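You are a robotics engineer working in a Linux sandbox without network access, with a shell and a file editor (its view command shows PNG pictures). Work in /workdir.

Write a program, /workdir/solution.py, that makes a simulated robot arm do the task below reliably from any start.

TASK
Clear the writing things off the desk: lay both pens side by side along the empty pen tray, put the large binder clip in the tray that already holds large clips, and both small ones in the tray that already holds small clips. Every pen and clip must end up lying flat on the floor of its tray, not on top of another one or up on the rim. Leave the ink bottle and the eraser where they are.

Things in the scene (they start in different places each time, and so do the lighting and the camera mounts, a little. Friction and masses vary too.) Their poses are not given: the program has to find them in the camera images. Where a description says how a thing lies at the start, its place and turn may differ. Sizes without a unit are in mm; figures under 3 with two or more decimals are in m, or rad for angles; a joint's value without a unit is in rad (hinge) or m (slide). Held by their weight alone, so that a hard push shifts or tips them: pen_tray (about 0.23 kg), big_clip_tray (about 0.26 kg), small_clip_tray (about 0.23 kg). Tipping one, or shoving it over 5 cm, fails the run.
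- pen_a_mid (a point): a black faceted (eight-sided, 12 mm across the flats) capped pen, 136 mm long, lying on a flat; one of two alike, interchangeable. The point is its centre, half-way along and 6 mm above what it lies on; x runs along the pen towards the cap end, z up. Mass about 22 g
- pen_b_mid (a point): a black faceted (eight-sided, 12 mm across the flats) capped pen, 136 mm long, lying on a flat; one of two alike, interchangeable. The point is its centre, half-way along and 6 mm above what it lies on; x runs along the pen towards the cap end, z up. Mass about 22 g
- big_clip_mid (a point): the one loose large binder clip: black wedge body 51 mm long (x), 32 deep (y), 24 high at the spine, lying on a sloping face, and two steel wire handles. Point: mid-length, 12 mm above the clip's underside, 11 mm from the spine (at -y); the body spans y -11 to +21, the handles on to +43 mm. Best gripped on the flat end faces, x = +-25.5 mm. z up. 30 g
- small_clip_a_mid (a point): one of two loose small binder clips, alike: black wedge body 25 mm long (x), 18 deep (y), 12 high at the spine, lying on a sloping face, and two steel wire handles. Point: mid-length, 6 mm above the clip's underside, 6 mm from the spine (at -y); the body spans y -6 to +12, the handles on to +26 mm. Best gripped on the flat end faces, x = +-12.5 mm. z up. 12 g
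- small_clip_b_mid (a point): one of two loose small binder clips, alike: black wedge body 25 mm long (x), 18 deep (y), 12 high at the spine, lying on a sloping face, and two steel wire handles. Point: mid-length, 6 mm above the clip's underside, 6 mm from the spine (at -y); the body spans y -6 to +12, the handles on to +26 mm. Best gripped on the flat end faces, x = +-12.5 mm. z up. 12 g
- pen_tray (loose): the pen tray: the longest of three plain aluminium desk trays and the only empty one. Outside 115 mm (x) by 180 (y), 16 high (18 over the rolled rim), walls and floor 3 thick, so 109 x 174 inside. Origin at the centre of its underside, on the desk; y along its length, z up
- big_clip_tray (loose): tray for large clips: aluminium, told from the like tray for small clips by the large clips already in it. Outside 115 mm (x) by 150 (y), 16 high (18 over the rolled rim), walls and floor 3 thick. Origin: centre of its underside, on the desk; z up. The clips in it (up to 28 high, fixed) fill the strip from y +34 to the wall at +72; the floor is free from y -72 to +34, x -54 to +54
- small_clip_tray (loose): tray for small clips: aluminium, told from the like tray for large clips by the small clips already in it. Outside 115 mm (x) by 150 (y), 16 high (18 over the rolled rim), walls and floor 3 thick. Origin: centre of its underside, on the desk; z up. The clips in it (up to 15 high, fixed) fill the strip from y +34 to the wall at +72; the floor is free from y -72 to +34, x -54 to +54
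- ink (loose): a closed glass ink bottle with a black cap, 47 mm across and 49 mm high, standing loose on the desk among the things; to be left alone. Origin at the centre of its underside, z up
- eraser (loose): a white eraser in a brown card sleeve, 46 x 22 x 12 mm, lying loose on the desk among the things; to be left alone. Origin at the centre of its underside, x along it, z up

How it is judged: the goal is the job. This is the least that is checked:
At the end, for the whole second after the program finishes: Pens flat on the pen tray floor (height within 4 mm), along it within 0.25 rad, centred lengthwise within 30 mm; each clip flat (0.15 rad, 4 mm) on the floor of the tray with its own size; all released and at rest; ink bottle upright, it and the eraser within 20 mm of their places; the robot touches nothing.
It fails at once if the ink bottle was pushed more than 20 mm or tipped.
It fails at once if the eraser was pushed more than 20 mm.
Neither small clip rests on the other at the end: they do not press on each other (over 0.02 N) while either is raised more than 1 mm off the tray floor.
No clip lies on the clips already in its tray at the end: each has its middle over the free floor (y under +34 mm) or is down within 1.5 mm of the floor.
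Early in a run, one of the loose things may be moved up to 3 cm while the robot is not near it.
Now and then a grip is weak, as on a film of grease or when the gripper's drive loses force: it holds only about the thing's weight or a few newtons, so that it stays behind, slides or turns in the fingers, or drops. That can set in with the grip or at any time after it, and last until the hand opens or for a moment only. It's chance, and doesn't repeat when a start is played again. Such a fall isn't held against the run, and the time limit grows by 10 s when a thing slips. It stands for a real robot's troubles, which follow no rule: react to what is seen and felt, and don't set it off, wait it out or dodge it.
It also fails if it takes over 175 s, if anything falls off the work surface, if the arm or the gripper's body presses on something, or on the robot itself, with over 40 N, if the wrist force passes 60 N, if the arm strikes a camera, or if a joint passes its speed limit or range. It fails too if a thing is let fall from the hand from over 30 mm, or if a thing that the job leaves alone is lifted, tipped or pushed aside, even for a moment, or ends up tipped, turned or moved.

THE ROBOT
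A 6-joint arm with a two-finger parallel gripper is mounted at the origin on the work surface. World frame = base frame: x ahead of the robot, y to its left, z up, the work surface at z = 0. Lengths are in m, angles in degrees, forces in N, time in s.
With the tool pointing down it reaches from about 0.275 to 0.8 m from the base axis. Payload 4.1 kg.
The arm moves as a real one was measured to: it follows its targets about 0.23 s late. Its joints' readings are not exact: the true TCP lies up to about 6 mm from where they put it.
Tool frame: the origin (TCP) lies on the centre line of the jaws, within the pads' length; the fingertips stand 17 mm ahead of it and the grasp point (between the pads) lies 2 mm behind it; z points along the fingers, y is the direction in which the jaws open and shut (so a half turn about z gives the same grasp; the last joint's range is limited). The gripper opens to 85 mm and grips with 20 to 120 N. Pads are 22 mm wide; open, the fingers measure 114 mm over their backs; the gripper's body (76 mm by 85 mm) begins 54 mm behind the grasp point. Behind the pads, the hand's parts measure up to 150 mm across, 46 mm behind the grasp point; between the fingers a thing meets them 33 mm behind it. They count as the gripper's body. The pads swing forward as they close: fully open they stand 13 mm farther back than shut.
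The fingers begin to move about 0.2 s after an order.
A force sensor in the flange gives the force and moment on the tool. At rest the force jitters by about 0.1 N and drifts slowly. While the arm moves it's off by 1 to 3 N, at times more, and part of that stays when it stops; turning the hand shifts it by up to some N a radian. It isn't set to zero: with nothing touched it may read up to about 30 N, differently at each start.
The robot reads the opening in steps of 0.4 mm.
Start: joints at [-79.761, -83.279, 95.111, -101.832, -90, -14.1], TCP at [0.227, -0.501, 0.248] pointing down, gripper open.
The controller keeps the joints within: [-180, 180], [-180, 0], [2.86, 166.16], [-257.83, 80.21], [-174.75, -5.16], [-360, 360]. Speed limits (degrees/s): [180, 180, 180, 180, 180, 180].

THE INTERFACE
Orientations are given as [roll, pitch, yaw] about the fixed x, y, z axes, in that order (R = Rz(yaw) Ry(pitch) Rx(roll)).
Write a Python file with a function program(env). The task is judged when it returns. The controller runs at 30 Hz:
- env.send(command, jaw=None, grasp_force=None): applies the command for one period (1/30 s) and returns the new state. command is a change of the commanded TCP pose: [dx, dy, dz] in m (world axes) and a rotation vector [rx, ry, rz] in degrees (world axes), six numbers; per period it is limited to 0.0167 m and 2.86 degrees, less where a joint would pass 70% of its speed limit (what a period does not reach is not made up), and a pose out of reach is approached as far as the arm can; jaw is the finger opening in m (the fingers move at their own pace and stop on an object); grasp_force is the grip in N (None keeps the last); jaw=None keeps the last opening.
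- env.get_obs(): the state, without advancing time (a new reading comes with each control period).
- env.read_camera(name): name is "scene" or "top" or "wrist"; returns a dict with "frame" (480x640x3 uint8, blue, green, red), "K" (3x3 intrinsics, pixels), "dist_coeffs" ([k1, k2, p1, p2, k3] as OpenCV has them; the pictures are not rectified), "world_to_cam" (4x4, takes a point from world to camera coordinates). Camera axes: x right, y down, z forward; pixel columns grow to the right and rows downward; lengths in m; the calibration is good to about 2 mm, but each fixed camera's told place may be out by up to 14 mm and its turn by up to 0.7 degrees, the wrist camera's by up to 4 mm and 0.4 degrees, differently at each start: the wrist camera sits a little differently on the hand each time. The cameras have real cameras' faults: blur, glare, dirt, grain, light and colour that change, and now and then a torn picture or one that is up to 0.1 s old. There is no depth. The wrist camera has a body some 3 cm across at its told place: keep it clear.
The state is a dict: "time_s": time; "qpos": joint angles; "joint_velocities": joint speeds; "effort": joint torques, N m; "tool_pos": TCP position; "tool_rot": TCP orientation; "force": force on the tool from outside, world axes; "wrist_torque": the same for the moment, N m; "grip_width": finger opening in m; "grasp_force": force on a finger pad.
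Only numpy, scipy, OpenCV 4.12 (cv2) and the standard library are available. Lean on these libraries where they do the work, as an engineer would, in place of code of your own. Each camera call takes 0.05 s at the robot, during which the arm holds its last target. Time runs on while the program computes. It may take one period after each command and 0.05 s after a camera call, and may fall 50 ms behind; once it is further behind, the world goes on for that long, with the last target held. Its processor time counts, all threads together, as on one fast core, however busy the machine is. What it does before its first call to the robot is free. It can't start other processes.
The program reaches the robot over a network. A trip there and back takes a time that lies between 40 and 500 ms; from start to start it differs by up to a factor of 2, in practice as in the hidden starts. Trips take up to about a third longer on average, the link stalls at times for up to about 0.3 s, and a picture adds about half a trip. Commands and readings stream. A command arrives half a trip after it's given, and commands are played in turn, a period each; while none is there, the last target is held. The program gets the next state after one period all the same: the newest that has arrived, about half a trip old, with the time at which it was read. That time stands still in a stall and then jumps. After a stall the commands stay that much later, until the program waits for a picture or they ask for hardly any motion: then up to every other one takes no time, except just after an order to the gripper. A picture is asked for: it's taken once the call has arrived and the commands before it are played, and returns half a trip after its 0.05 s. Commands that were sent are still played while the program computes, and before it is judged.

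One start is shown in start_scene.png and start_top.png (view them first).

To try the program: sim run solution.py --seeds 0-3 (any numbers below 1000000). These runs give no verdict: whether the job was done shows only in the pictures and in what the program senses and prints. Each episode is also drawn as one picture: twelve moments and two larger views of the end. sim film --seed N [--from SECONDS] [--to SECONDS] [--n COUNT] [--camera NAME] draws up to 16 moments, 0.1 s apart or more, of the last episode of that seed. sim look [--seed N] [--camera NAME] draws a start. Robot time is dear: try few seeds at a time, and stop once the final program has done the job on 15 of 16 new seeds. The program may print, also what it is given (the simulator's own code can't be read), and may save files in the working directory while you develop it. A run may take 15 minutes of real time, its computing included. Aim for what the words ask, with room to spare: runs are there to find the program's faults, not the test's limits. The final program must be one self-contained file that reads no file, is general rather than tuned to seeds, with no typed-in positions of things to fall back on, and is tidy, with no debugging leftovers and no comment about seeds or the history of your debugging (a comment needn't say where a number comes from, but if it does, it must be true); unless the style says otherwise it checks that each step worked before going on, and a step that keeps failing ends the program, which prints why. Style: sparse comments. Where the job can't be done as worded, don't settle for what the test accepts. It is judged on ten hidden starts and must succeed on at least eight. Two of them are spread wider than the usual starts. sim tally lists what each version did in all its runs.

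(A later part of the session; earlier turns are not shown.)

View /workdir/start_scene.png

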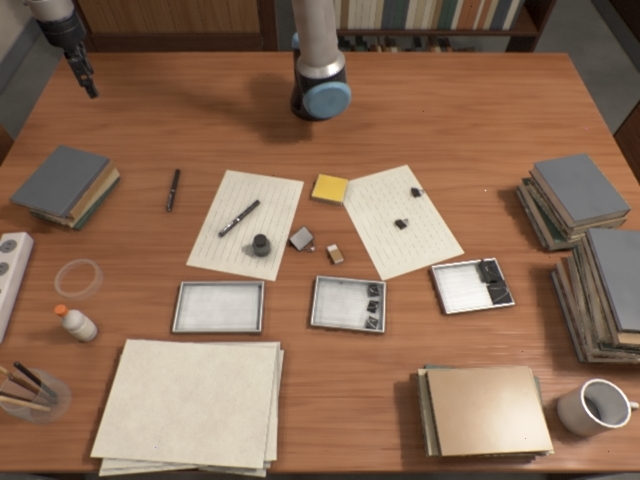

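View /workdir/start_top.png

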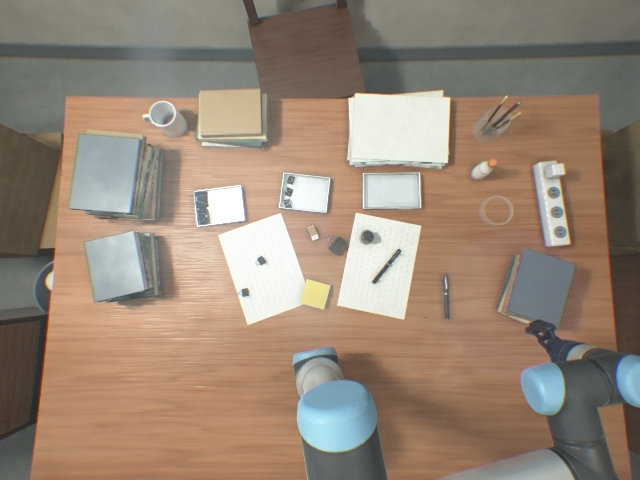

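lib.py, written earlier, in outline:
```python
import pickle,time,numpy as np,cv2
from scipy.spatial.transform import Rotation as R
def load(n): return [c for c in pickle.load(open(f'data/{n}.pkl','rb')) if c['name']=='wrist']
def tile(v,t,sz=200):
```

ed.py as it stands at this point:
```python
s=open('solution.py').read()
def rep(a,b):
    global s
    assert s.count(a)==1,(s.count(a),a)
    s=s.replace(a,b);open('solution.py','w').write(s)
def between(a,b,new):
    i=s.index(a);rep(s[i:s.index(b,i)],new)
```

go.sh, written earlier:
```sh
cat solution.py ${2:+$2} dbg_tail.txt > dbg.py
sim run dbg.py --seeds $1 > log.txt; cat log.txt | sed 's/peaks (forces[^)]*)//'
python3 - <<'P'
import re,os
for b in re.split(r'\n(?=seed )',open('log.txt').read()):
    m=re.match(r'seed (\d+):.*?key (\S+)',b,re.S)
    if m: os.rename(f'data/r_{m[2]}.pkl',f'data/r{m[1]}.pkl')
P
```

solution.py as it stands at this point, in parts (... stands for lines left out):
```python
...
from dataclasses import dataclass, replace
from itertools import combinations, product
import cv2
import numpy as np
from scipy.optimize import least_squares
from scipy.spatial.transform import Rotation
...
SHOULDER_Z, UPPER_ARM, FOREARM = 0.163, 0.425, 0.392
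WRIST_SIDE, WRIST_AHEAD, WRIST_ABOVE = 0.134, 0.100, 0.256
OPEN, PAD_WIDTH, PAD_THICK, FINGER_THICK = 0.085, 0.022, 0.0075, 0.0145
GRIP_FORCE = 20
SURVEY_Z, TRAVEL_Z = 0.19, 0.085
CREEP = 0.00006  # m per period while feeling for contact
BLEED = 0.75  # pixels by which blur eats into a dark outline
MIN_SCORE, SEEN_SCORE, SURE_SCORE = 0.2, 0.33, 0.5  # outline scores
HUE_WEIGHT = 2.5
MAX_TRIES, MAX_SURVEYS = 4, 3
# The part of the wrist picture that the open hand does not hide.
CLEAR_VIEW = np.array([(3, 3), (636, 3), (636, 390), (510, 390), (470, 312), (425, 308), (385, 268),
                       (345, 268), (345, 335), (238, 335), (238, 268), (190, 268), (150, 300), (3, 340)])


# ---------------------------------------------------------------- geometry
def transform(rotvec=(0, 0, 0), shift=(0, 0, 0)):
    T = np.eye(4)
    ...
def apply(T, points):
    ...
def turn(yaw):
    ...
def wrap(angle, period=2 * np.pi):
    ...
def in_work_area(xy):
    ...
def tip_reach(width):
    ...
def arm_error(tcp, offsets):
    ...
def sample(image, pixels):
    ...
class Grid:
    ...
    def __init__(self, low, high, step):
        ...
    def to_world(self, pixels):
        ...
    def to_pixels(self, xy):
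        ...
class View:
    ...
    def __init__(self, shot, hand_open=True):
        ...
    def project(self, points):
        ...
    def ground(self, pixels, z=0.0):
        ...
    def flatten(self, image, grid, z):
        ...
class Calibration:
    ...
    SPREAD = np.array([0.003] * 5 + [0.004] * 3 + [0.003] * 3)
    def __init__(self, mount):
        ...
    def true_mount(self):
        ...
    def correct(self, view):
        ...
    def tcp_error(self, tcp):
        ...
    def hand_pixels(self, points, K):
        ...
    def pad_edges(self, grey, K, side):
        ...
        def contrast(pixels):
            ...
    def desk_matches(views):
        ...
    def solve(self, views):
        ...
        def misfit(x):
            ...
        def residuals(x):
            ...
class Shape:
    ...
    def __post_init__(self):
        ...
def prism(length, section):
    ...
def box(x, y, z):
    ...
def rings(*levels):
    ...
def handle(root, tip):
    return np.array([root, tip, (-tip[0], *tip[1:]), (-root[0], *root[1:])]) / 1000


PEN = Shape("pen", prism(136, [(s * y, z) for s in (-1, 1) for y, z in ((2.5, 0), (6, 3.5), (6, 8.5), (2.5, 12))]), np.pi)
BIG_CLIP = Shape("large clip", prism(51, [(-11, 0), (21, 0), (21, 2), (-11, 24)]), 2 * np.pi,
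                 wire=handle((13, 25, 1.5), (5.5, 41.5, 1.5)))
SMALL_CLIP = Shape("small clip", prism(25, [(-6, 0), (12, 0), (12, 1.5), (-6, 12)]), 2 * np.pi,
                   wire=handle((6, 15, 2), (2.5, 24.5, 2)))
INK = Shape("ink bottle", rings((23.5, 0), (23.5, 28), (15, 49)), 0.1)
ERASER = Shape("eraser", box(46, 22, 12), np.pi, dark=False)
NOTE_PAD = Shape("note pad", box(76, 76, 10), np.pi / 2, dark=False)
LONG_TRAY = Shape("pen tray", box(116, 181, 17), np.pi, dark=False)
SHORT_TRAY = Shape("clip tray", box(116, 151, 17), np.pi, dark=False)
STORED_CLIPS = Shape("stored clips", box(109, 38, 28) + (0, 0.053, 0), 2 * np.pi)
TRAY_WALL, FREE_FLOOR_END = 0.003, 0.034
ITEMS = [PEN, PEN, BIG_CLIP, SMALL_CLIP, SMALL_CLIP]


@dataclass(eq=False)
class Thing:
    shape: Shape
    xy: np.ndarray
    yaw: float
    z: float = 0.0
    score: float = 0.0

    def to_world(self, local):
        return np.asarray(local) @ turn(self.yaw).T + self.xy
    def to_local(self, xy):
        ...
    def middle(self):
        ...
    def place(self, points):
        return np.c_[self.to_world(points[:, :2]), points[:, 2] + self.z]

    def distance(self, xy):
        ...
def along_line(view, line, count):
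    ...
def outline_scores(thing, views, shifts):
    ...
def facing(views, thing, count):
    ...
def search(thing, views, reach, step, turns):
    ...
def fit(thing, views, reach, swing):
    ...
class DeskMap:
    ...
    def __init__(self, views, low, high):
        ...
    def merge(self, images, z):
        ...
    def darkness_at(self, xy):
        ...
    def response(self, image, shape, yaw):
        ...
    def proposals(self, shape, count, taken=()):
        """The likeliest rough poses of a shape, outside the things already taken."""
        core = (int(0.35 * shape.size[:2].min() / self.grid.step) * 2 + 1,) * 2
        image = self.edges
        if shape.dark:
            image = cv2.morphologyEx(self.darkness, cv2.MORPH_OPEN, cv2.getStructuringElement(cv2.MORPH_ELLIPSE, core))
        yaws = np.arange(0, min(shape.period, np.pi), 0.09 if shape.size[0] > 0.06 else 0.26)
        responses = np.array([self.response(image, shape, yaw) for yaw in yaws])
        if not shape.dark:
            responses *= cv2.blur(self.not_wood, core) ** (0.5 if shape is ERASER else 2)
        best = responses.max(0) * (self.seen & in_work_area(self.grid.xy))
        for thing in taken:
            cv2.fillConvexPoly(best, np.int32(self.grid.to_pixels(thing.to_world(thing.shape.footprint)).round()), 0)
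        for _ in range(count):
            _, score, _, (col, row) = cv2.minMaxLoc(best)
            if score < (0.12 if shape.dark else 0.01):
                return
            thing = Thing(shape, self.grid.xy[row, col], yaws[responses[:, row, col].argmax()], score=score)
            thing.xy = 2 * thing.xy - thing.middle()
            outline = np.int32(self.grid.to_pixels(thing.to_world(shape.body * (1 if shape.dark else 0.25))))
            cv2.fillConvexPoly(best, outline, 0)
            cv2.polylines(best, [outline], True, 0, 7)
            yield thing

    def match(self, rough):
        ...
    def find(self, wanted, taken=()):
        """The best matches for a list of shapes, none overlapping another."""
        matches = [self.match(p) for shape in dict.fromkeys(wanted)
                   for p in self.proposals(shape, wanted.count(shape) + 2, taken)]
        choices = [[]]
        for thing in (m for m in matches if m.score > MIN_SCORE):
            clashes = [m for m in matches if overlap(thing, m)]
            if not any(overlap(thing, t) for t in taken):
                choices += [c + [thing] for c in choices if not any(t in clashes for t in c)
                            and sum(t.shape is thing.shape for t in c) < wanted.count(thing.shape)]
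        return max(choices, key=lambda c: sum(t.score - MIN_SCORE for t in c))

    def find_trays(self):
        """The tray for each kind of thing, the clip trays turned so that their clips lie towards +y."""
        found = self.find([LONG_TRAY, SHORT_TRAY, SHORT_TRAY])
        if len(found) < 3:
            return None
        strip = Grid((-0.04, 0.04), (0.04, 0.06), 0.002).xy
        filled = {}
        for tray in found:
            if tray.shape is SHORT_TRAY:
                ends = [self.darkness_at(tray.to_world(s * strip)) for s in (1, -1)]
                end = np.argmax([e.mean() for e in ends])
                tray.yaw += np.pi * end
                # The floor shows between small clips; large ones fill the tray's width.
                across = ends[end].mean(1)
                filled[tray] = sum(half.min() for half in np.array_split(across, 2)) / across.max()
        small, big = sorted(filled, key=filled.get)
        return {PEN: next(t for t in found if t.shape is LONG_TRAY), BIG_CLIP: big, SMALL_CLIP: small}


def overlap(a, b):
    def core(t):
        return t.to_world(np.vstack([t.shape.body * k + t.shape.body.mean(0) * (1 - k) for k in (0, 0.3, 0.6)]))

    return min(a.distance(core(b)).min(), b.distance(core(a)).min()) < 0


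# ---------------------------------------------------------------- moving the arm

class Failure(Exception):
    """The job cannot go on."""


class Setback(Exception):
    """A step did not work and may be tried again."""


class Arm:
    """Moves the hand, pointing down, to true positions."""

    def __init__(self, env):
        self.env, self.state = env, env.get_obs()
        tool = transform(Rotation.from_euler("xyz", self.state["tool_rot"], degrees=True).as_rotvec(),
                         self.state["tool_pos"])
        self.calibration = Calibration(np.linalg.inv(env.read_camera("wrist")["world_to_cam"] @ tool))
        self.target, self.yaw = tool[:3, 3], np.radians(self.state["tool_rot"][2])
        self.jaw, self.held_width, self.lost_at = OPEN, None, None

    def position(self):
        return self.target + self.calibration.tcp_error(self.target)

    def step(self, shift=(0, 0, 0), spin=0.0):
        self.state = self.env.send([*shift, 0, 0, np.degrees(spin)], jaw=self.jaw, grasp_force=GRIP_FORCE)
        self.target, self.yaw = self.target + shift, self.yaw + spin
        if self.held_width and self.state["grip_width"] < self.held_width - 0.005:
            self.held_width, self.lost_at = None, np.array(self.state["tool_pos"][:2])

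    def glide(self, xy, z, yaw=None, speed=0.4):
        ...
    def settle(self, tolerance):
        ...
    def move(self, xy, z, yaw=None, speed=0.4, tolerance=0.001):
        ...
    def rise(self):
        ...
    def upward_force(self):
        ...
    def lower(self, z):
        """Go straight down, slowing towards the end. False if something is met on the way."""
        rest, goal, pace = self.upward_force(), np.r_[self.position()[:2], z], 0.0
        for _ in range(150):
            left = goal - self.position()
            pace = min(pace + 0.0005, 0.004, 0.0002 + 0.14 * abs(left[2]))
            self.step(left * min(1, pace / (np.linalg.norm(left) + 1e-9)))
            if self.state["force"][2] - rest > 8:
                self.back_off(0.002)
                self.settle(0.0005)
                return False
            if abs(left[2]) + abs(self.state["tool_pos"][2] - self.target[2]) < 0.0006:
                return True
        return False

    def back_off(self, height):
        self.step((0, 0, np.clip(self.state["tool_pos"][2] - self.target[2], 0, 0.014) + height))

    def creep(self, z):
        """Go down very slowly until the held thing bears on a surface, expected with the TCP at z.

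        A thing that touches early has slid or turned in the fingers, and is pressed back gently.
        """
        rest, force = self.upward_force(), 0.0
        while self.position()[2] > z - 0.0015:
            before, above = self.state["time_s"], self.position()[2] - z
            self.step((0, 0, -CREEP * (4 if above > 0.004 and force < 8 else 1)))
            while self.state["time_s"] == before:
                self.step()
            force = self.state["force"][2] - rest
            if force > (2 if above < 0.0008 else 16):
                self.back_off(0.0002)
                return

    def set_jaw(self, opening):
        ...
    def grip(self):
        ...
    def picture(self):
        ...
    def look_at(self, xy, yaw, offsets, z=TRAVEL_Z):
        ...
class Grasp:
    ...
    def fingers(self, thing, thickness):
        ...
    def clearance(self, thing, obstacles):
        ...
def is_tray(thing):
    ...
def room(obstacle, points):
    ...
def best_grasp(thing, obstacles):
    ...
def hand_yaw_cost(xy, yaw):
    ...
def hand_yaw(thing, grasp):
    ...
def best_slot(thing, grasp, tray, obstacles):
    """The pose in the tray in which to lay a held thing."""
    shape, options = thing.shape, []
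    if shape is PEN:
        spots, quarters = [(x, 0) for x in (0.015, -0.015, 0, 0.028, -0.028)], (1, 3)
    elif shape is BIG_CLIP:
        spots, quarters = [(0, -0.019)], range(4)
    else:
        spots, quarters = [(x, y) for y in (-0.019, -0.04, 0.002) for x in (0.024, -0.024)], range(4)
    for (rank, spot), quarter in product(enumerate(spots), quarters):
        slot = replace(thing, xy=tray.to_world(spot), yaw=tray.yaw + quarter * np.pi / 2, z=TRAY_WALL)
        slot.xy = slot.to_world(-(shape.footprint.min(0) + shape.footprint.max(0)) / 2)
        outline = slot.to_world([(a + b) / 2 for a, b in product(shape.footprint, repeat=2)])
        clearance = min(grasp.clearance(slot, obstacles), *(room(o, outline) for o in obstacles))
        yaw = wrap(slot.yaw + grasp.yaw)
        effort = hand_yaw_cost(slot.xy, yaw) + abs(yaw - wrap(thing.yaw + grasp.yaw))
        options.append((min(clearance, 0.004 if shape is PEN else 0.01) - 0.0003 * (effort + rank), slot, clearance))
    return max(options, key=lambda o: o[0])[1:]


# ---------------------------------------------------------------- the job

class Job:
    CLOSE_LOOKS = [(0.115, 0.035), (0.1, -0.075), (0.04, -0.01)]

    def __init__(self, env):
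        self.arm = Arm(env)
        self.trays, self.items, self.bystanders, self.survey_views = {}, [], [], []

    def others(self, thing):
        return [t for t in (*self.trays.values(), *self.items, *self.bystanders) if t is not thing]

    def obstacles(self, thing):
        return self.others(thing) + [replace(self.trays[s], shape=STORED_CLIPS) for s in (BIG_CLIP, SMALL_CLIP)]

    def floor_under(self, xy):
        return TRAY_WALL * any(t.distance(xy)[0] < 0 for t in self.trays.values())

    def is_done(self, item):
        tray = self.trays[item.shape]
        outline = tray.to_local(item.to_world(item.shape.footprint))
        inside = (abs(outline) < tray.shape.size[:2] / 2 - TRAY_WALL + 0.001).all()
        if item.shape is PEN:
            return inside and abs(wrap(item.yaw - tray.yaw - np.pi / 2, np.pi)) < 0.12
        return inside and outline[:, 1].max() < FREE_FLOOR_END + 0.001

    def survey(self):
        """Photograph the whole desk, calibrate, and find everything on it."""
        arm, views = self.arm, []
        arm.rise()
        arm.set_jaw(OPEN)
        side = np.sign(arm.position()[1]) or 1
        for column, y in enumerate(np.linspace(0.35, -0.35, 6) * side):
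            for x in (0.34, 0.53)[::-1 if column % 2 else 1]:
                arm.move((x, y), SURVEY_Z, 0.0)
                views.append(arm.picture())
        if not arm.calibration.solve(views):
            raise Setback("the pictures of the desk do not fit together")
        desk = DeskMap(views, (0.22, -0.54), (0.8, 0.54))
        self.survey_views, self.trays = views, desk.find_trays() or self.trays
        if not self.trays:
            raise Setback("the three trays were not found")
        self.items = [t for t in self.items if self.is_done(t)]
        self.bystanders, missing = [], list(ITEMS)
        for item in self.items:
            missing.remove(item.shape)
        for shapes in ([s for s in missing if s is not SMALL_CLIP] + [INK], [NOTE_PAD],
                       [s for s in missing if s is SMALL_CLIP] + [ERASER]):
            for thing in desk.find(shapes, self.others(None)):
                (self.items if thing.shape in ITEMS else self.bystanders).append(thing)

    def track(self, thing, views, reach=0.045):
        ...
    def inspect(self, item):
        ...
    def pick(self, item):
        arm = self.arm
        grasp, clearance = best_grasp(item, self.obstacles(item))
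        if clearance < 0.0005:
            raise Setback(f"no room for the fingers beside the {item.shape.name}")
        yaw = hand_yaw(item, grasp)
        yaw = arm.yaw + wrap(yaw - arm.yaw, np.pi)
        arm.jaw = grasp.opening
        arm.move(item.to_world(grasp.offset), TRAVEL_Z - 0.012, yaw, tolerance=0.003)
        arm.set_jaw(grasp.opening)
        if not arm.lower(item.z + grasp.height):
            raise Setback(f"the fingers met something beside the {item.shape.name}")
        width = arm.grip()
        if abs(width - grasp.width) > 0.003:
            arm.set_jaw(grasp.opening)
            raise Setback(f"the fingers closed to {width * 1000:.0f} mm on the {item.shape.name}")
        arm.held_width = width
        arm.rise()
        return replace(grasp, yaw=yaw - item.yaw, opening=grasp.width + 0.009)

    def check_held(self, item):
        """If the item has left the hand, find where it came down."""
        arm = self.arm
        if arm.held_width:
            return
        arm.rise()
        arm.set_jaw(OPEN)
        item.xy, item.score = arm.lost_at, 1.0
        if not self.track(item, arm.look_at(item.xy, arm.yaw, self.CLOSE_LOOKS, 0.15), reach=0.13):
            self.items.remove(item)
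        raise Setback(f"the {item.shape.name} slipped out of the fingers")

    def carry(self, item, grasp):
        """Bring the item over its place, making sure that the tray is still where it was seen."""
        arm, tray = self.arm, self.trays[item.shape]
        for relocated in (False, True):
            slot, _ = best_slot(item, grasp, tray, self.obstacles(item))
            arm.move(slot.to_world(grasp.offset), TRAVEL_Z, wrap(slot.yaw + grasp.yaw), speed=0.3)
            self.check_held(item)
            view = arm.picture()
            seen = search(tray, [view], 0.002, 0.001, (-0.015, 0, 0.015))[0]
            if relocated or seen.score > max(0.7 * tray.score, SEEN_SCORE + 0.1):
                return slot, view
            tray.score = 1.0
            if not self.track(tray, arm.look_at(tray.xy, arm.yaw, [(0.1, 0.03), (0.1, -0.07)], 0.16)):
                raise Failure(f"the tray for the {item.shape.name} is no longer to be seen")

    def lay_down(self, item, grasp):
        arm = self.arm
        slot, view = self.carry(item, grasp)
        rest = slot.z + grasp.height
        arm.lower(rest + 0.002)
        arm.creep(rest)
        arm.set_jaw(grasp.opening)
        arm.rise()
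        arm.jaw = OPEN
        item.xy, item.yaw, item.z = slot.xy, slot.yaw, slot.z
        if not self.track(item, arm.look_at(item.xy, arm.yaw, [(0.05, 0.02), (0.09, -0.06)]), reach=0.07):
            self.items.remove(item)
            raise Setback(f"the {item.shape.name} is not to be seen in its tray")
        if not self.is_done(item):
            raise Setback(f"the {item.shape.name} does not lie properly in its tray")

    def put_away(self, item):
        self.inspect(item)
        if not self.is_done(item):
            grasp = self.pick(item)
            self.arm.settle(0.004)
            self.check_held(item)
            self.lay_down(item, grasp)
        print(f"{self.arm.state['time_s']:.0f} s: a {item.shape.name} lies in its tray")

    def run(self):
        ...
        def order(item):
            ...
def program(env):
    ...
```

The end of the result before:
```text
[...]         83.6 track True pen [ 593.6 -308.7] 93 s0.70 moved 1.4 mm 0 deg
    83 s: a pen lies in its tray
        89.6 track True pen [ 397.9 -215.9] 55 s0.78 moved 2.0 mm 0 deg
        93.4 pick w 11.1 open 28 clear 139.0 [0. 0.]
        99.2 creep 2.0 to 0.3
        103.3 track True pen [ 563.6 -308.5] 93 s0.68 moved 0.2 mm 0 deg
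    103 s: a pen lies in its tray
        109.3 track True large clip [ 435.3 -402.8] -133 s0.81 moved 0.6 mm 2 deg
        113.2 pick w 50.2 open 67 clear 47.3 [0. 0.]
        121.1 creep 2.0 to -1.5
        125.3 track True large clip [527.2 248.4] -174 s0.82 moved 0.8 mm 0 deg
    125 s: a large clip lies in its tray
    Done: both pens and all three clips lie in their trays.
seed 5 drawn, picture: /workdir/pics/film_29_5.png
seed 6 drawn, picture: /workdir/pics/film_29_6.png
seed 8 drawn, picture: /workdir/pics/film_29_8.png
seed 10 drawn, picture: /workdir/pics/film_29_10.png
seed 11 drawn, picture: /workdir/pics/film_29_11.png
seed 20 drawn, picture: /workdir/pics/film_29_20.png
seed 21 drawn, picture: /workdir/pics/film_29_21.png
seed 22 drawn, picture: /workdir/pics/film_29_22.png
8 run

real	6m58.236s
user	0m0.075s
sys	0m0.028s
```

```bash
cd /workdir; cat > b3.py <<'E'
from lib import *
from solution import *
T=[]
e=replay(8)[0];M=DeskMap(e[1],(.22,-.54),(.8,.54));tk=[t for t in e[2] if t.shape not in(ERASER,SMALL_CLIP)]
for p in M.proposals(ERASER,8,tk): m=M.match(p);print(p.xy*1e3,p.yaw,p.score,m.xy*1e3,m.score)
g=Grid((.45,.05),(.6,.2),.15/319.5).xy
for im in (M.edges,M.not_wood,M.darkness): T.append(cv2.cvtColor((sample(im.astype('f4'),M.grid.to_pixels(g))*255).astype('u1'),8))
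t=Thing(NOTE_PAD,np.array([.525,.13]),0);T+=[tile(v,t,320) for v in facing(e[1],t,3)]
E=replay(6);t=E[0][2][0];T+=[tile(v,t,320) for v in facing(E[0][1],t,6)]
for e in E:
    if e[0]=='track' and is_tray(e[2]): T+=[tile(v,e[2],320) for v in e[1][:2]]
T+=[T[0]*0]*(-len(T)%6);cv2.imwrite('m.png',np.vstack([np.hstack(T[i:i+6]) for i in range(0,len(T),6)]))
E
python3 b3.py
```

View /workdir/m.png

```text
[ 582. -102.] 1.56 0.21295657753944397 [ 580.58 -110.59] 0.38236249791513577
[564.  46.] 0.52 0.21152138710021973 [565.01  45.59] 0.4519647713286207
[542. 150.] 1.3 0.18129292130470276 [554.15 148.74] 0.3061677946532068
[554. 150.] 0.78 0.1743147075176239 [559.7  162.47] 0.35855670605809237
[522. 110.] 0.26 0.16284681856632233 [516.9  113.93] 0.5292485371108883
[520. 158.] 1.04 0.14888553321361542 [518.49 174.5 ] 0.2561320992540722
[528. 148.] 1.56 0.13844506442546844 [540.35 147.66] 0.27150729963602116
[562. 204.] 1.56 0.13306410610675812 [555.52 190.61] 0.3084594454647096
```

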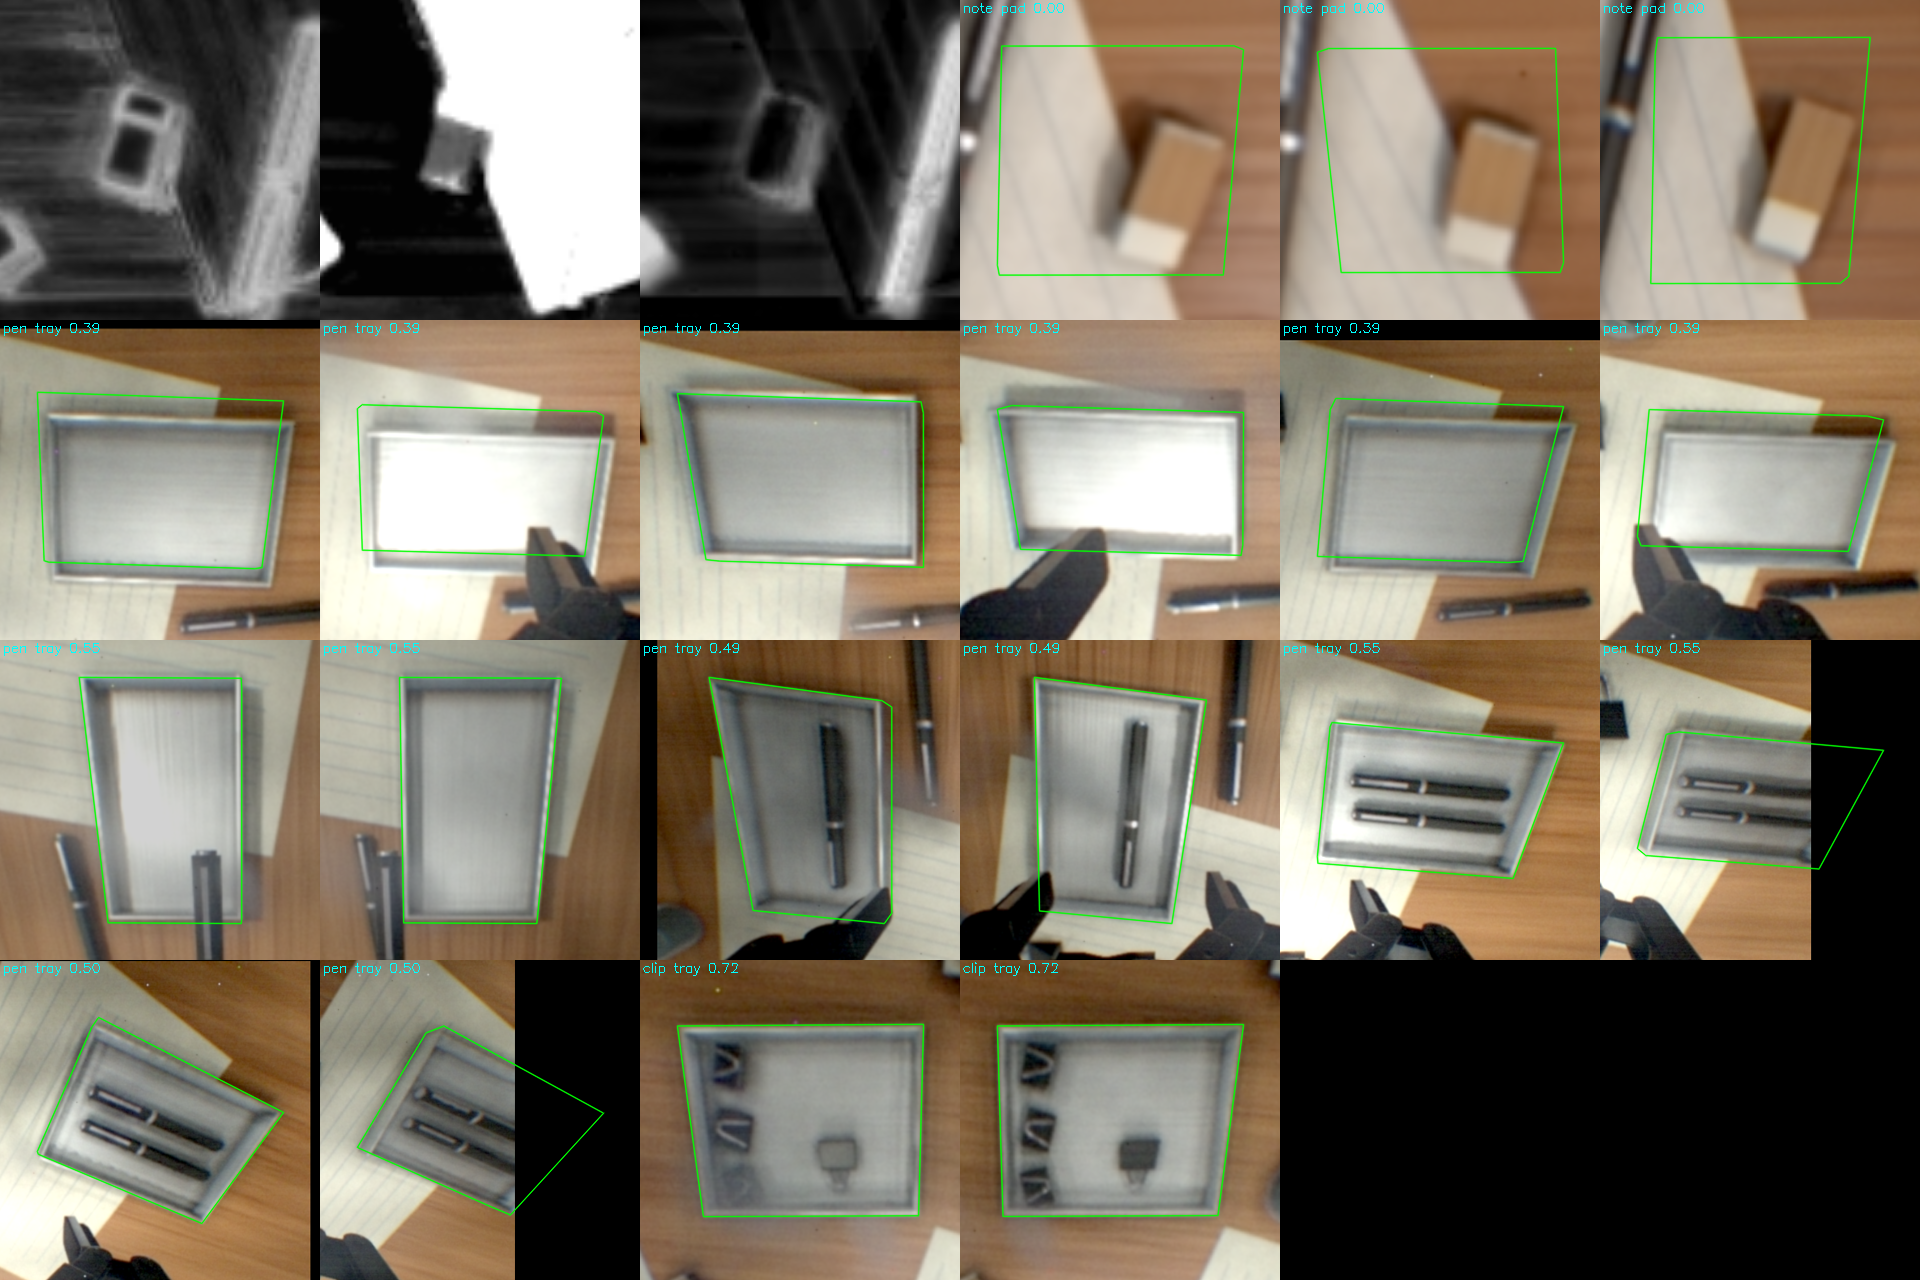

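```bash
cd /workdir; python3 - <<'E'
from ed import *
rep('''    score: float = 0.0
''','''    score: float = 0.0
    slope: float = 0.0
    fallen: bool = False
''')
rep("points[:, 2] + self.z]","points[:, 2] + self.z + self.slope * points[:, 0]]")
rep('''            cv2.fillConvexPoly(best, np.int32(self.grid.to_pixels(thing.to_world(thing.shape.footprint)).round()), 0)
''','''            outline = np.int32(self.grid.to_pixels(thing.to_world(thing.shape.footprint)).round())
            cv2.fillConvexPoly(best, outline, 0)
            cv2.polylines(best, [outline], True, 0, core[0] - 2)
''')
rep("wanted.count(shape) + 2, taken)","wanted.count(shape) + (5 if shape is ERASER else 2), taken)")
between("    def find_trays","def overlap",'''    def find_trays(self):
        """The tray for each kind of thing, the clip trays turned so that their clips lie towards +y."""
        found = self.find([LONG_TRAY, SHORT_TRAY, SHORT_TRAY])
        if len(found) < 3:
            return None
        strip = Grid((-0.04, 0.04), (0.04, 0.06), 0.002).xy
        trays, filled = {}, {}
        for tray in found:
            desk = self
            if tray.score < 0.6:
                # It may have been moved between pictures; the latest ones count.
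                latest = sorted(facing(self.views, tray, 6), key=self.views.index)[-2:]
                moved = locate(replace(tray, score=1.0), latest, MOVED_REACH)
                if moved.score > tray.score:
                    tray, desk = moved, DeskMap(latest, moved.xy - 0.13, moved.xy + 0.13)
            if tray.shape is LONG_TRAY:
                trays[PEN] = tray
                continue
            ends = [desk.darkness_at(tray.to_world(s * strip)) for s in (1, -1)]
            end = np.argmax([e.mean() for e in ends])
            tray.yaw += np.pi * end
            # The floor shows between small clips; large ones fill the tray's width.
            across = ends[end].mean(1)
            filled[tray] = sum(half.min() for half in np.array_split(across, 2)) / across.max()
        trays[SMALL_CLIP], trays[BIG_CLIP] = sorted(filled, key=filled.get)
        return trays


def locate(thing, views, reach, taken=(), floor=lambda xy: 0.0):
    """Fit a thing where it was; if it fits badly there, look for it within reach."""
    best = fit(thing, views, 0.008, 0.1 if thing.shape.wire is None else np.pi)
    if views and best.score < max(0.85 * thing.score, SURE_SCORE):
        margin = reach + thing.shape.size.max() / 2 + 0.04
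        desk = DeskMap(views, thing.xy - margin, thing.xy + margin)
        for rough in desk.proposals(thing.shape, 8, taken):
            if np.linalg.norm(rough.xy - thing.xy) < reach:
                match = desk.match(replace(rough, z=floor(rough.xy)))
                if match.score > best.score + 0.03 and not any(overlap(match, t) for t in taken):
                    best = match
    return best


def propped(item, views):
    """The best fit of a fallen item if it may lie on top of something, or with one end on it."""
    poses = [replace(item, z=item.z + rise) for rise in (0.006, 0.012, 0.018, 0.024)]
    if item.shape is PEN:
        poses += [replace(item, z=item.z + abs(s) * PEN.size[0] / 2, slope=s) for s in (-0.2, -0.12, 0.12, 0.2)]
    best = max((fit(pose, views, 0.01, 0.15) for pose in poses), key=lambda t: t.score)
    return best if best.score > item.score + 0.03 else item


''')
rep("MAX_TRIES, MAX_S","MOVED_REACH, FALLEN_REACH = 0.045, 0.12  # how far from its last place a thing is looked for\nMAX_TRIES, MAX_S")
rep('''            if self.state["force"][2] - rest > 8:
                self.back_off(0.002)
''','''            if self.state["force"][2] - rest > 8 or self.held_width != held:
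                self.back_off(0.002 if self.held_width else 0.03)
''')
rep("rest, goal, pace = self.upward_force(), np.r_[self.position()[:2], z], 0.0","held, goal, pace = self.held_width, np.r_[self.position()[:2], z], 0.0\n        rest = self.upward_force()")
rep("False if something is met on the way.","False if something is met or dropped on the way.")
rep('''        self.step((0, 0, np.clip(self.state["tool_pos"][2] - self.target[2], 0, 0.014) + height))
''','''        """Put the target at once a little above where the hand is."""
        height += max(self.state["tool_pos"][2] - self.target[2], 0)
        count = int(height / 0.012) + 1
        for _ in range(count):
            self.step((0, 0, height / count))
''')
rep("self.held_width - 0.005","self.held_width - 0.003")
rep('''TRAY_WALL + 0.001).all()
        if item.shape is PEN:
            return inside and abs(wrap(item.yaw - tray.yaw - np.pi / 2, np.pi)) < 0.12
        return inside and outline''','''TRAY_WALL + 0.002).all()
        if not inside or item.z > TRAY_WALL:
            return False
        if item.shape is PEN:
            return abs(wrap(item.yaw - tray.yaw - np.pi / 2, np.pi)) < 0.12
        return outline''')
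between("        self.survey_views, self.trays =","    def pick(",'''        first = not self.trays
        self.trays = self.trays or desk.find_trays() or {}
        if not self.trays:
            raise Setback("the three trays were not found")
        missing = ITEMS + [INK, NOTE_PAD, ERASER]
        for thing in self.items + self.bystanders:
            missing.remove(thing.shape)
        for group in ((PEN, BIG_CLIP, INK), (NOTE_PAD,), (SMALL_CLIP, ERASER)):
            # Later on, an item may have fallen into a tray.
            taken = self.others(None) if first else self.solids(None)
            for thing in desk.find([s for s in missing if s in group], taken):
                thing.z, thing.fallen = self.floor_under(thing.xy), not first
                (self.items if thing.shape in ITEMS else self.bystanders).append(thing)

    def track(self, thing, views, reach=MOVED_REACH):
        """Update a thing from new views. False if it is not seen."""
        if thing in self.items:
            lying = replace(thing, z=self.floor_under(thing.xy), slope=0.0)
            best = locate(lying, views, reach, self.solids(thing), self.floor_under)
            if thing.fallen:
                best = propped(best, views)
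        else:
            best = locate(thing, views, reach, () if is_tray(thing) else self.solids(thing))
        if best.score < SEEN_SCORE:
            return False
        thing.xy, thing.yaw, thing.z, thing.slope, thing.score = best.xy, best.yaw, best.z, best.slope, best.score
        return True

    def look_around_for(self, item):
        item.fallen, item.score = True, 1.0
        if not self.track(item, self.arm.look_at(item.xy, self.arm.yaw, self.WIDE_LOOKS, SURVEY_Z), 1.5 * FALLEN_REACH):
            self.items.remove(item)
            raise Setback(f"the {item.shape.name} is not to be seen near its last place")

    def inspect(self, item):
        """Look closely at an item and at its neighbours, any of which may have moved."""
        arm = self.arm
        arm.rise()
        arm.jaw = OPEN
        for _ in range(3):
            expected = item.xy
            views = arm.look_at(expected, hand_yaw(item, best_grasp(item, [])[0]), self.CLOSE_LOOKS)
            if not self.track(item, views, FALLEN_REACH if item.fallen else MOVED_REACH):
                self.look_around_for(item)
            elif np.linalg.norm(item.xy - expected) < 0.06:
                break
        else:
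            self.items.remove(item)
            raise Setback(f"what was taken for a {item.shape.name} is none")
        for thing in self.others(item):
            if thing.distance(item.xy)[0] < 0.08 and len(facing(views, thing, 2)) == 2:
                if search(thing, views, 0.002, 0.001, [0])[0].score < max(0.75 * thing.score, SURE_SCORE - 0.05):
                    self.track(thing, views)

''')
rep("self.trays, self.items, self.bystanders, self.survey_views = {}, [], [], []","self.trays, self.items, self.bystanders = {}, [], []")
rep("    CLOSE_LOOKS = [(0.115, 0.035), (0.1, -0.075), (0.04, -0.01)]\n","""    # Where a thing lies, ahead and to the left of the TCP, in each picture of it.
    CLOSE_LOOKS = [(0.115, 0.035), (0.1, -0.075), (0.04, -0.01)]
    CHECK_LOOKS = [(0.05, 0.02), (0.09, -0.06)]
    WIDE_LOOKS = [(0.15, 0.06), (0.1, -0.1), (0.0, 0.0)]
    TRAY_LOOKS = [(0.1, 0.03), (0.1, -0.07)]
""")
rep("[(0.1, 0.03), (0.1, -0.07)], 0.16","self.TRAY_LOOKS, 0.14")
rep("    def floor_under","""    def solids(self, thing):
        return [t for t in self.obstacles(thing) if not is_tray(t)]

    def floor_under""")
rep('''        yaw = arm.yaw + wrap(yaw - arm.yaw, np.pi)
''','''        if abs(wrap(yaw - arm.yaw, np.pi)) < 0.3:
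            yaw = arm.yaw + wrap(yaw - arm.yaw, np.pi)
''')
rep("TRAVEL_Z - 0.012, yaw","TRAVEL_Z - 0.005, yaw")
rep("arm.lower(item.z + grasp.height)","arm.lower(item.z + item.slope * grasp.offset[0] + grasp.height)")
between("    def check_held","    def carry",'''    def check_held(self, item):
        if not self.arm.held_width:
            item.xy, item.yaw = self.arm.lost_at[0], item.yaw + self.arm.lost_at[1]
            item.fallen, item.score = True, 1.0
            raise Setback(f"the {item.shape.name} slipped out of the fingers")

''')
rep("item.xy, item.yaw = self.arm.lost_at[0], item.yaw + self.arm.lost_at[1]",'item.xy = np.array(self.arm.lost_in["tool_pos"][:2])\n            item.yaw = np.radians(self.arm.lost_in["tool_rot"][2]) - grasp.yaw')
rep("def check_held(self, item)","def check_held(self, item, grasp)")
rep('self.lost_at = None, np.array(self.state["tool_pos"][:2])',"self.lost_in = None, self.state");rep("self.lost_at = OPEN","self.lost_in = OPEN")
rep("            self.check_held(item)\n            view","            self.check_held(item, grasp)\n            view")
rep("            self.arm.settle(0.004)\n            self.check_held(item)","            self.check_held(item, grasp)")
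rep("return slot, view","return slot")
between("        slot, view = self.carry","        if not self.is_done(item):\n            raise",'''        slot = self.carry(item, grasp)
        arm.lower(slot.z + grasp.height + 0.002)
        self.check_held(item, grasp)
        arm.creep(slot.z + grasp.height)
        self.check_held(item, grasp)
        arm.set_jaw(grasp.opening)
        arm.rise()
        arm.jaw = OPEN
        item.xy, item.yaw = slot.xy, slot.yaw
        if not self.track(item, arm.look_at(item.xy, arm.yaw, self.CHECK_LOOKS)):
            self.look_around_for(item)
''')
rep("while self.position()[2] > z - 0.0015:","while self.held_width and self.position()[2] > z - 0.0015:")
E
sed -i "s/'%s %s %.0f s%.2f'%(t.shape.name,t.xy\*1e3,np.degrees(wrap(t.yaw)),t.score)/'%s %s %.0f z%.0f s%.2f'%(t.shape.name,t.xy*1e3,np.degrees(wrap(t.yaw)),t.z*1e3,t.score)/" dbg_tail.txt
cat > drop.txt <<'E'

_step=Arm.step;_carry=Job.carry;_d=dict(n=None,k=0,left=3,seen=set(),rng=None)
def _c(s,item,g):
    if _d['rng'] is None:_d['rng']=np.random.default_rng(int(abs(item.xy[0])*1e3))
    if item.shape not in _d['seen']: _d['seen'].add(item.shape);_d['n']=int(_d['rng'].integers(20,75))
    return _carry(s,item,g)
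def _s(s,*a):
    if _d['n'] is not None:
        _d['n']-=1
        if _d['n']==0 and s.held_width: s.jaw=s.held_width+.008;print('    INJECT')
        if _d['n']==-6: s.jaw=0.0;_d['n']=None
    _step(s,*a)
Arm.step=_s;Job.carry=_c
E
bash go.sh 30-33 drop.txt
```

```text
seed 30: stopped at 48.16 s: the program stopped with an error, or used up its computing time (48.16 s, 3.83 s of it while the program computed)
  : {'wrist_N': 2.25, 'joint_speed': 0.5}
  printed:
    Traceback (most recent call last):
      File "/workdir/dbg.py", line 1003, in program
        _program(env)
        ~~~~~~~~^^^^^
      File "/workdir/dbg.py", line 951, in program
        job.run()
        ~~~~~~~^^
      File "/workdir/dbg.py", line 938, in run
        self.put_away(item)
        ~~~~~~~~~~~~~^^^^^^
      File "/workdir/dbg.py", line 918, in put_away
        self.lay_down(item, grasp)
        ~~~~~~~~~~~~~^^^^^^^^^^^^^
      File "/workdir/dbg.py", line 899, in lay_down
        slot = self.carry(item, grasp)
      File "/workdir/dbg.py", line 986, in g
        b=before(self,*a,**k);r=f(self,*a,**k);after(self,r,b,*a,**k);return r
                                               ~~~~~^^^^^^^^^^^^^^^^^
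      File "/workdir/dbg.py", line 1001, in <lambda>
        wrapm(Job,'carry',lambda s,r,b,t,g:dump('hover',[cnt[0]-1],d(r[0]),g.__dict__))
                                                                     ~^^^
    TypeError: 'Thing' object is not subscriptable
    key -0.00466
      25.4 survey pen tray [ 504.  -301.6] 2 z0 s0.70; clip tray [644.  -57.8] 3 z0 s0.69; clip tray [503.4 303.7] -5 z0 s0.63; pen [319. 323.] 148 z0 s0.73; pen [ 368. -338.] 109 z0 s0.72; large clip [579.2  99.6] -128 z0 s0.76; small clip [397.3 129.1] -41 z0 s0.79; small clip [509.4 -61.1] 24 z0 s0.81; ink bottle [496.   81.4] -5 z0 s0.65; note pad [333.7 -12.6] 68 z0 s0.53; eraser [ 526.7 -145. ] 9 z0 s0.49
        30.1 track True pen [317.4 323.5] 148 z0 s0.66 moved 1.6 mm 0 deg
        34.0 pick w 11.1 open 28 clear 105.8 [0. 0.]
        INJECT
    37 s: the pen slipped out of the fingers
        42.4 track True pen [ 367.2 -338.9] 110 z0 s0.73 moved 1.2 mm 1 deg
        46.3 pick w 11.1 open 28 clear 48.8 [0. 0.]
seed 31: stopped at 39.24 s: the program stopped with an error, or used up its computing time (39.24 s, 3.85 s of it while the program computed)
  : {'wrist_N': 5.02, 'joint_speed': 0.59}
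  printed:
    Traceback (most recent call last):
      File "/workdir/dbg.py", line 1003, in program
        _program(env)
        ~~~~~~~~^^^^^
      File "/workdir/dbg.py", line 951, in program
        job.run()
        ~~~~~~~^^
      File "/workdir/dbg.py", line 938, in run
        self.put_away(item)
        ~~~~~~~~~~~~~^^^^^^
      File "/workdir/dbg.py", line 918, in put_away
        self.lay_down(item, grasp)
        ~~~~~~~~~~~~~^^^^^^^^^^^^^
      File "/workdir/dbg.py", line 899, in lay_down
        slot = self.carry(item, grasp)
      File "/workdir/dbg.py", line 986, in g
        b=before(self,*a,**k);r=f(self,*a,**k);after(self,r,b,*a,**k);return r
                                               ~~~~~^^^^^^^^^^^^^^^^^
      File "/workdir/dbg.py", line 1001, in <lambda>
        wrapm(Job,'carry',lambda s,r,b,t,g:dump('hover',[cnt[0]-1],d(r[0]),g.__dict__))
                                                                     ~^^^
    TypeError: 'Thing' object is not subscriptable
    key -0.02912
      26.4 survey pen tray [ 606.8 -309.8] 178 z0 s0.72; clip tray [497.3 377.2] 8 z0 s0.69; clip tray [ 556.  -102.1] -5 z0 s0.63; pen [ 392.6 -205.7] 124 z0 s0.71; pen [437.2  93.1] 166 z0 s0.66; large clip [399.6 267.6] 178 z0 s0.77; small clip [451.4 198. ] 39 z0 s0.77; small clip [437.7 -56.3] 125 z0 s0.72; ink bottle [680.4  16.4] -4 z0 s0.72; note pad [310.  50.] 42 z0 s0.50; eraser [569.2  95.9] 140 z0 s0.66
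        32.3 track True large clip [398.9 266.7] 178 z0 s0.84 moved 1.2 mm 0 deg
        36.3 pick w 50.6 open 67 clear 18.2 [0. 0.]
        INJECT
seed 32: stopped at 38.28 s: the program stopped with an error, or used up its computing time (38.28 s, 3.62 s of it while the program computed)
  : {'wrist_N': 3.48, 'joint_speed': 0.61}
  printed:
    Traceback (most recent call last):
      File "/workdir/dbg.py", line 1003, in program
        _program(env)
        ~~~~~~~~^^^^^
      File "/workdir/dbg.py", line 951, in program
        job.run()
        ~~~~~~~^^
      File "/workdir/dbg.py", line 938, in run
        self.put_away(item)
        ~~~~~~~~~~~~~^^^^^^
      File "/workdir/dbg.py", line 918, in put_away
        self.lay_down(item, grasp)
        ~~~~~~~~~~~~~^^^^^^^^^^^^^
      File "/workdir/dbg.py", line 899, in lay_down
        slot = self.carry(item, grasp)
      File "/workdir/dbg.py", line 986, in g
        b=before(self,*a,**k);r=f(self,*a,**k);after(self,r,b,*a,**k);return r
                                               ~~~~~^^^^^^^^^^^^^^^^^
      File "/workdir/dbg.py", line 1001, in <lambda>
        wrapm(Job,'carry',lambda s,r,b,t,g:dump('hover',[cnt[0]-1],d(r[0]),g.__dict__))
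                                                                     ~^^^
    TypeError: 'Thing' object is not subscriptable
    key 0.02090
      26.0 survey pen tray [590.2 396.2] 177 z0 s0.77; clip tray [607.4  25. ] 1 z0 s0.78; clip tray [ 521.6 -362.6] 3 z0 s0.75; pen [ 308.5 -382.9] 17 z0 s0.73; pen [472.6  86.8] 65 z0 s0.75; large clip [ 525.6 -126.4] -124 z0 s0.90; small clip [348.1 263.1] -9 z0 s0.74; small clip [ 320.  -287.1] -86 z0 s0.80; ink bottle [ 477.  -198.4] 5 z0 s0.50; note pad [283.1  27.1] 18 z0 s0.53; eraser [435.9 -32.7] 135 z0 s0.69
        31.6 track True small clip [347.5 264.2] -11 z0 s0.67 moved 1.2 mm -2 deg
        35.6 pick w 24.1 open 41 clear 1000.0 [0. 0.]
        INJECT
seed 33: stopped at 84.46 s: the program stopped with an error, or used up its computing time (84.46 s, 4.04 s of it while the program computed)
  : {'wrist_N': 5.16, 'joint_speed': 0.59}
  printed:
    Traceback (most recent call last):
      File "/workdir/dbg.py", line 1003, in program
        _program(env)
        ~~~~~~~~^^^^^
      File "/workdir/dbg.py", line 951, in program
        job.run()
        ~~~~~~~^^
      File "/workdir/dbg.py", line 938, in run
        self.put_away(item)
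        ~~~~~~~~~~~~~^^^^^^
      File "/workdir/dbg.py", line 918, in put_away
        self.lay_down(item, grasp)
        ~~~~~~~~~~~~~^^^^^^^^^^^^^
      File "/workdir/dbg.py", line 899, in lay_down
        slot = self.carry(item, grasp)
      File "/workdir/dbg.py", line 986, in g
        b=before(self,*a,**k);r=f(self,*a,**k);after(self,r,b,*a,**k);return r
                                               ~~~~~^^^^^^^^^^^^^^^^^
      File "/workdir/dbg.py", line 1001, in <lambda>
        wrapm(Job,'carry',lambda s,r,b,t,g:dump('hover',[cnt[0]-1],d(r[0]),g.__dict__))
                                                                     ~^^^
    TypeError: 'Thing' object is not subscriptable
    key -0.00391
      26.5 survey pen tray [ 500.  -299.8] 176 z0 s0.62; clip tray [618.  313.7] -8 z0 s0.71; clip tray [648.   -5.4] 1 z0 s0.73; pen [424.5 179.1] 20 z0 s0.73; pen [449.9 339.6] 53 z0 s0.72; large clip [493.8   0.2] -78 z0 s0.81; small clip [ 444.4 -423.6] 178 z0 s0.75; small clip [ 346.7 -251.9] 148 z0 s0.78; ink bottle [ 514.6 -124.4] -2 z0 s0.43; note pad [336.1  37. ] 10 z0 s0.53; eraser [526.7  99.3] 165 z0 s0.65
        31.8 track True pen [449.5 340.7] 52 z0 s0.66 moved 1.2 mm -0 deg
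        35.9 pick w 4.3 open 28 clear 81.9 [0. 0.]
    36 s: the pen slipped out of the fingers
        41.0 track True pen [425.3 179.9] 20 z0 s0.71 moved 1.1 mm 0 deg
        44.9 pick w 11.1 open 28 clear 79.2 [0. 0.]
        INJECT
    48 s: the pen slipped out of the fingers
        52.3 track True small clip [ 442.3 -421.5] 175 z0 s0.69 moved 3.0 mm -4 deg
        56.2 pick w 24.1 open 41 clear 23.8 [0. 0.]
        INJECT
    60 s: the small clip slipped out of the fingers
        65.3 track True large clip [493.2   0.7] -74 z0 s0.80 moved 0.8 mm 4 deg
        69.2 pick w 50.6 open 67 clear 51.1 [0. 0.]
        INJECT
    71 s: the large clip slipped out of the fingers
        77.0 track True small clip [ 345.6 -250.4] 139 z0 s0.74 moved 1.9 mm -10 deg
        81.0 pick w 24.1 open 41 clear 64.4 [0. 0.]
seed 30 drawn, picture: /workdir/pics/film_33_30.png
seed 31 drawn, picture: /workdir/pics/film_33_31.png
seed 32 drawn, picture: /workdir/pics/film_33_32.png
seed 33 drawn, picture: /workdir/pics/film_33_33.png
4 run
```

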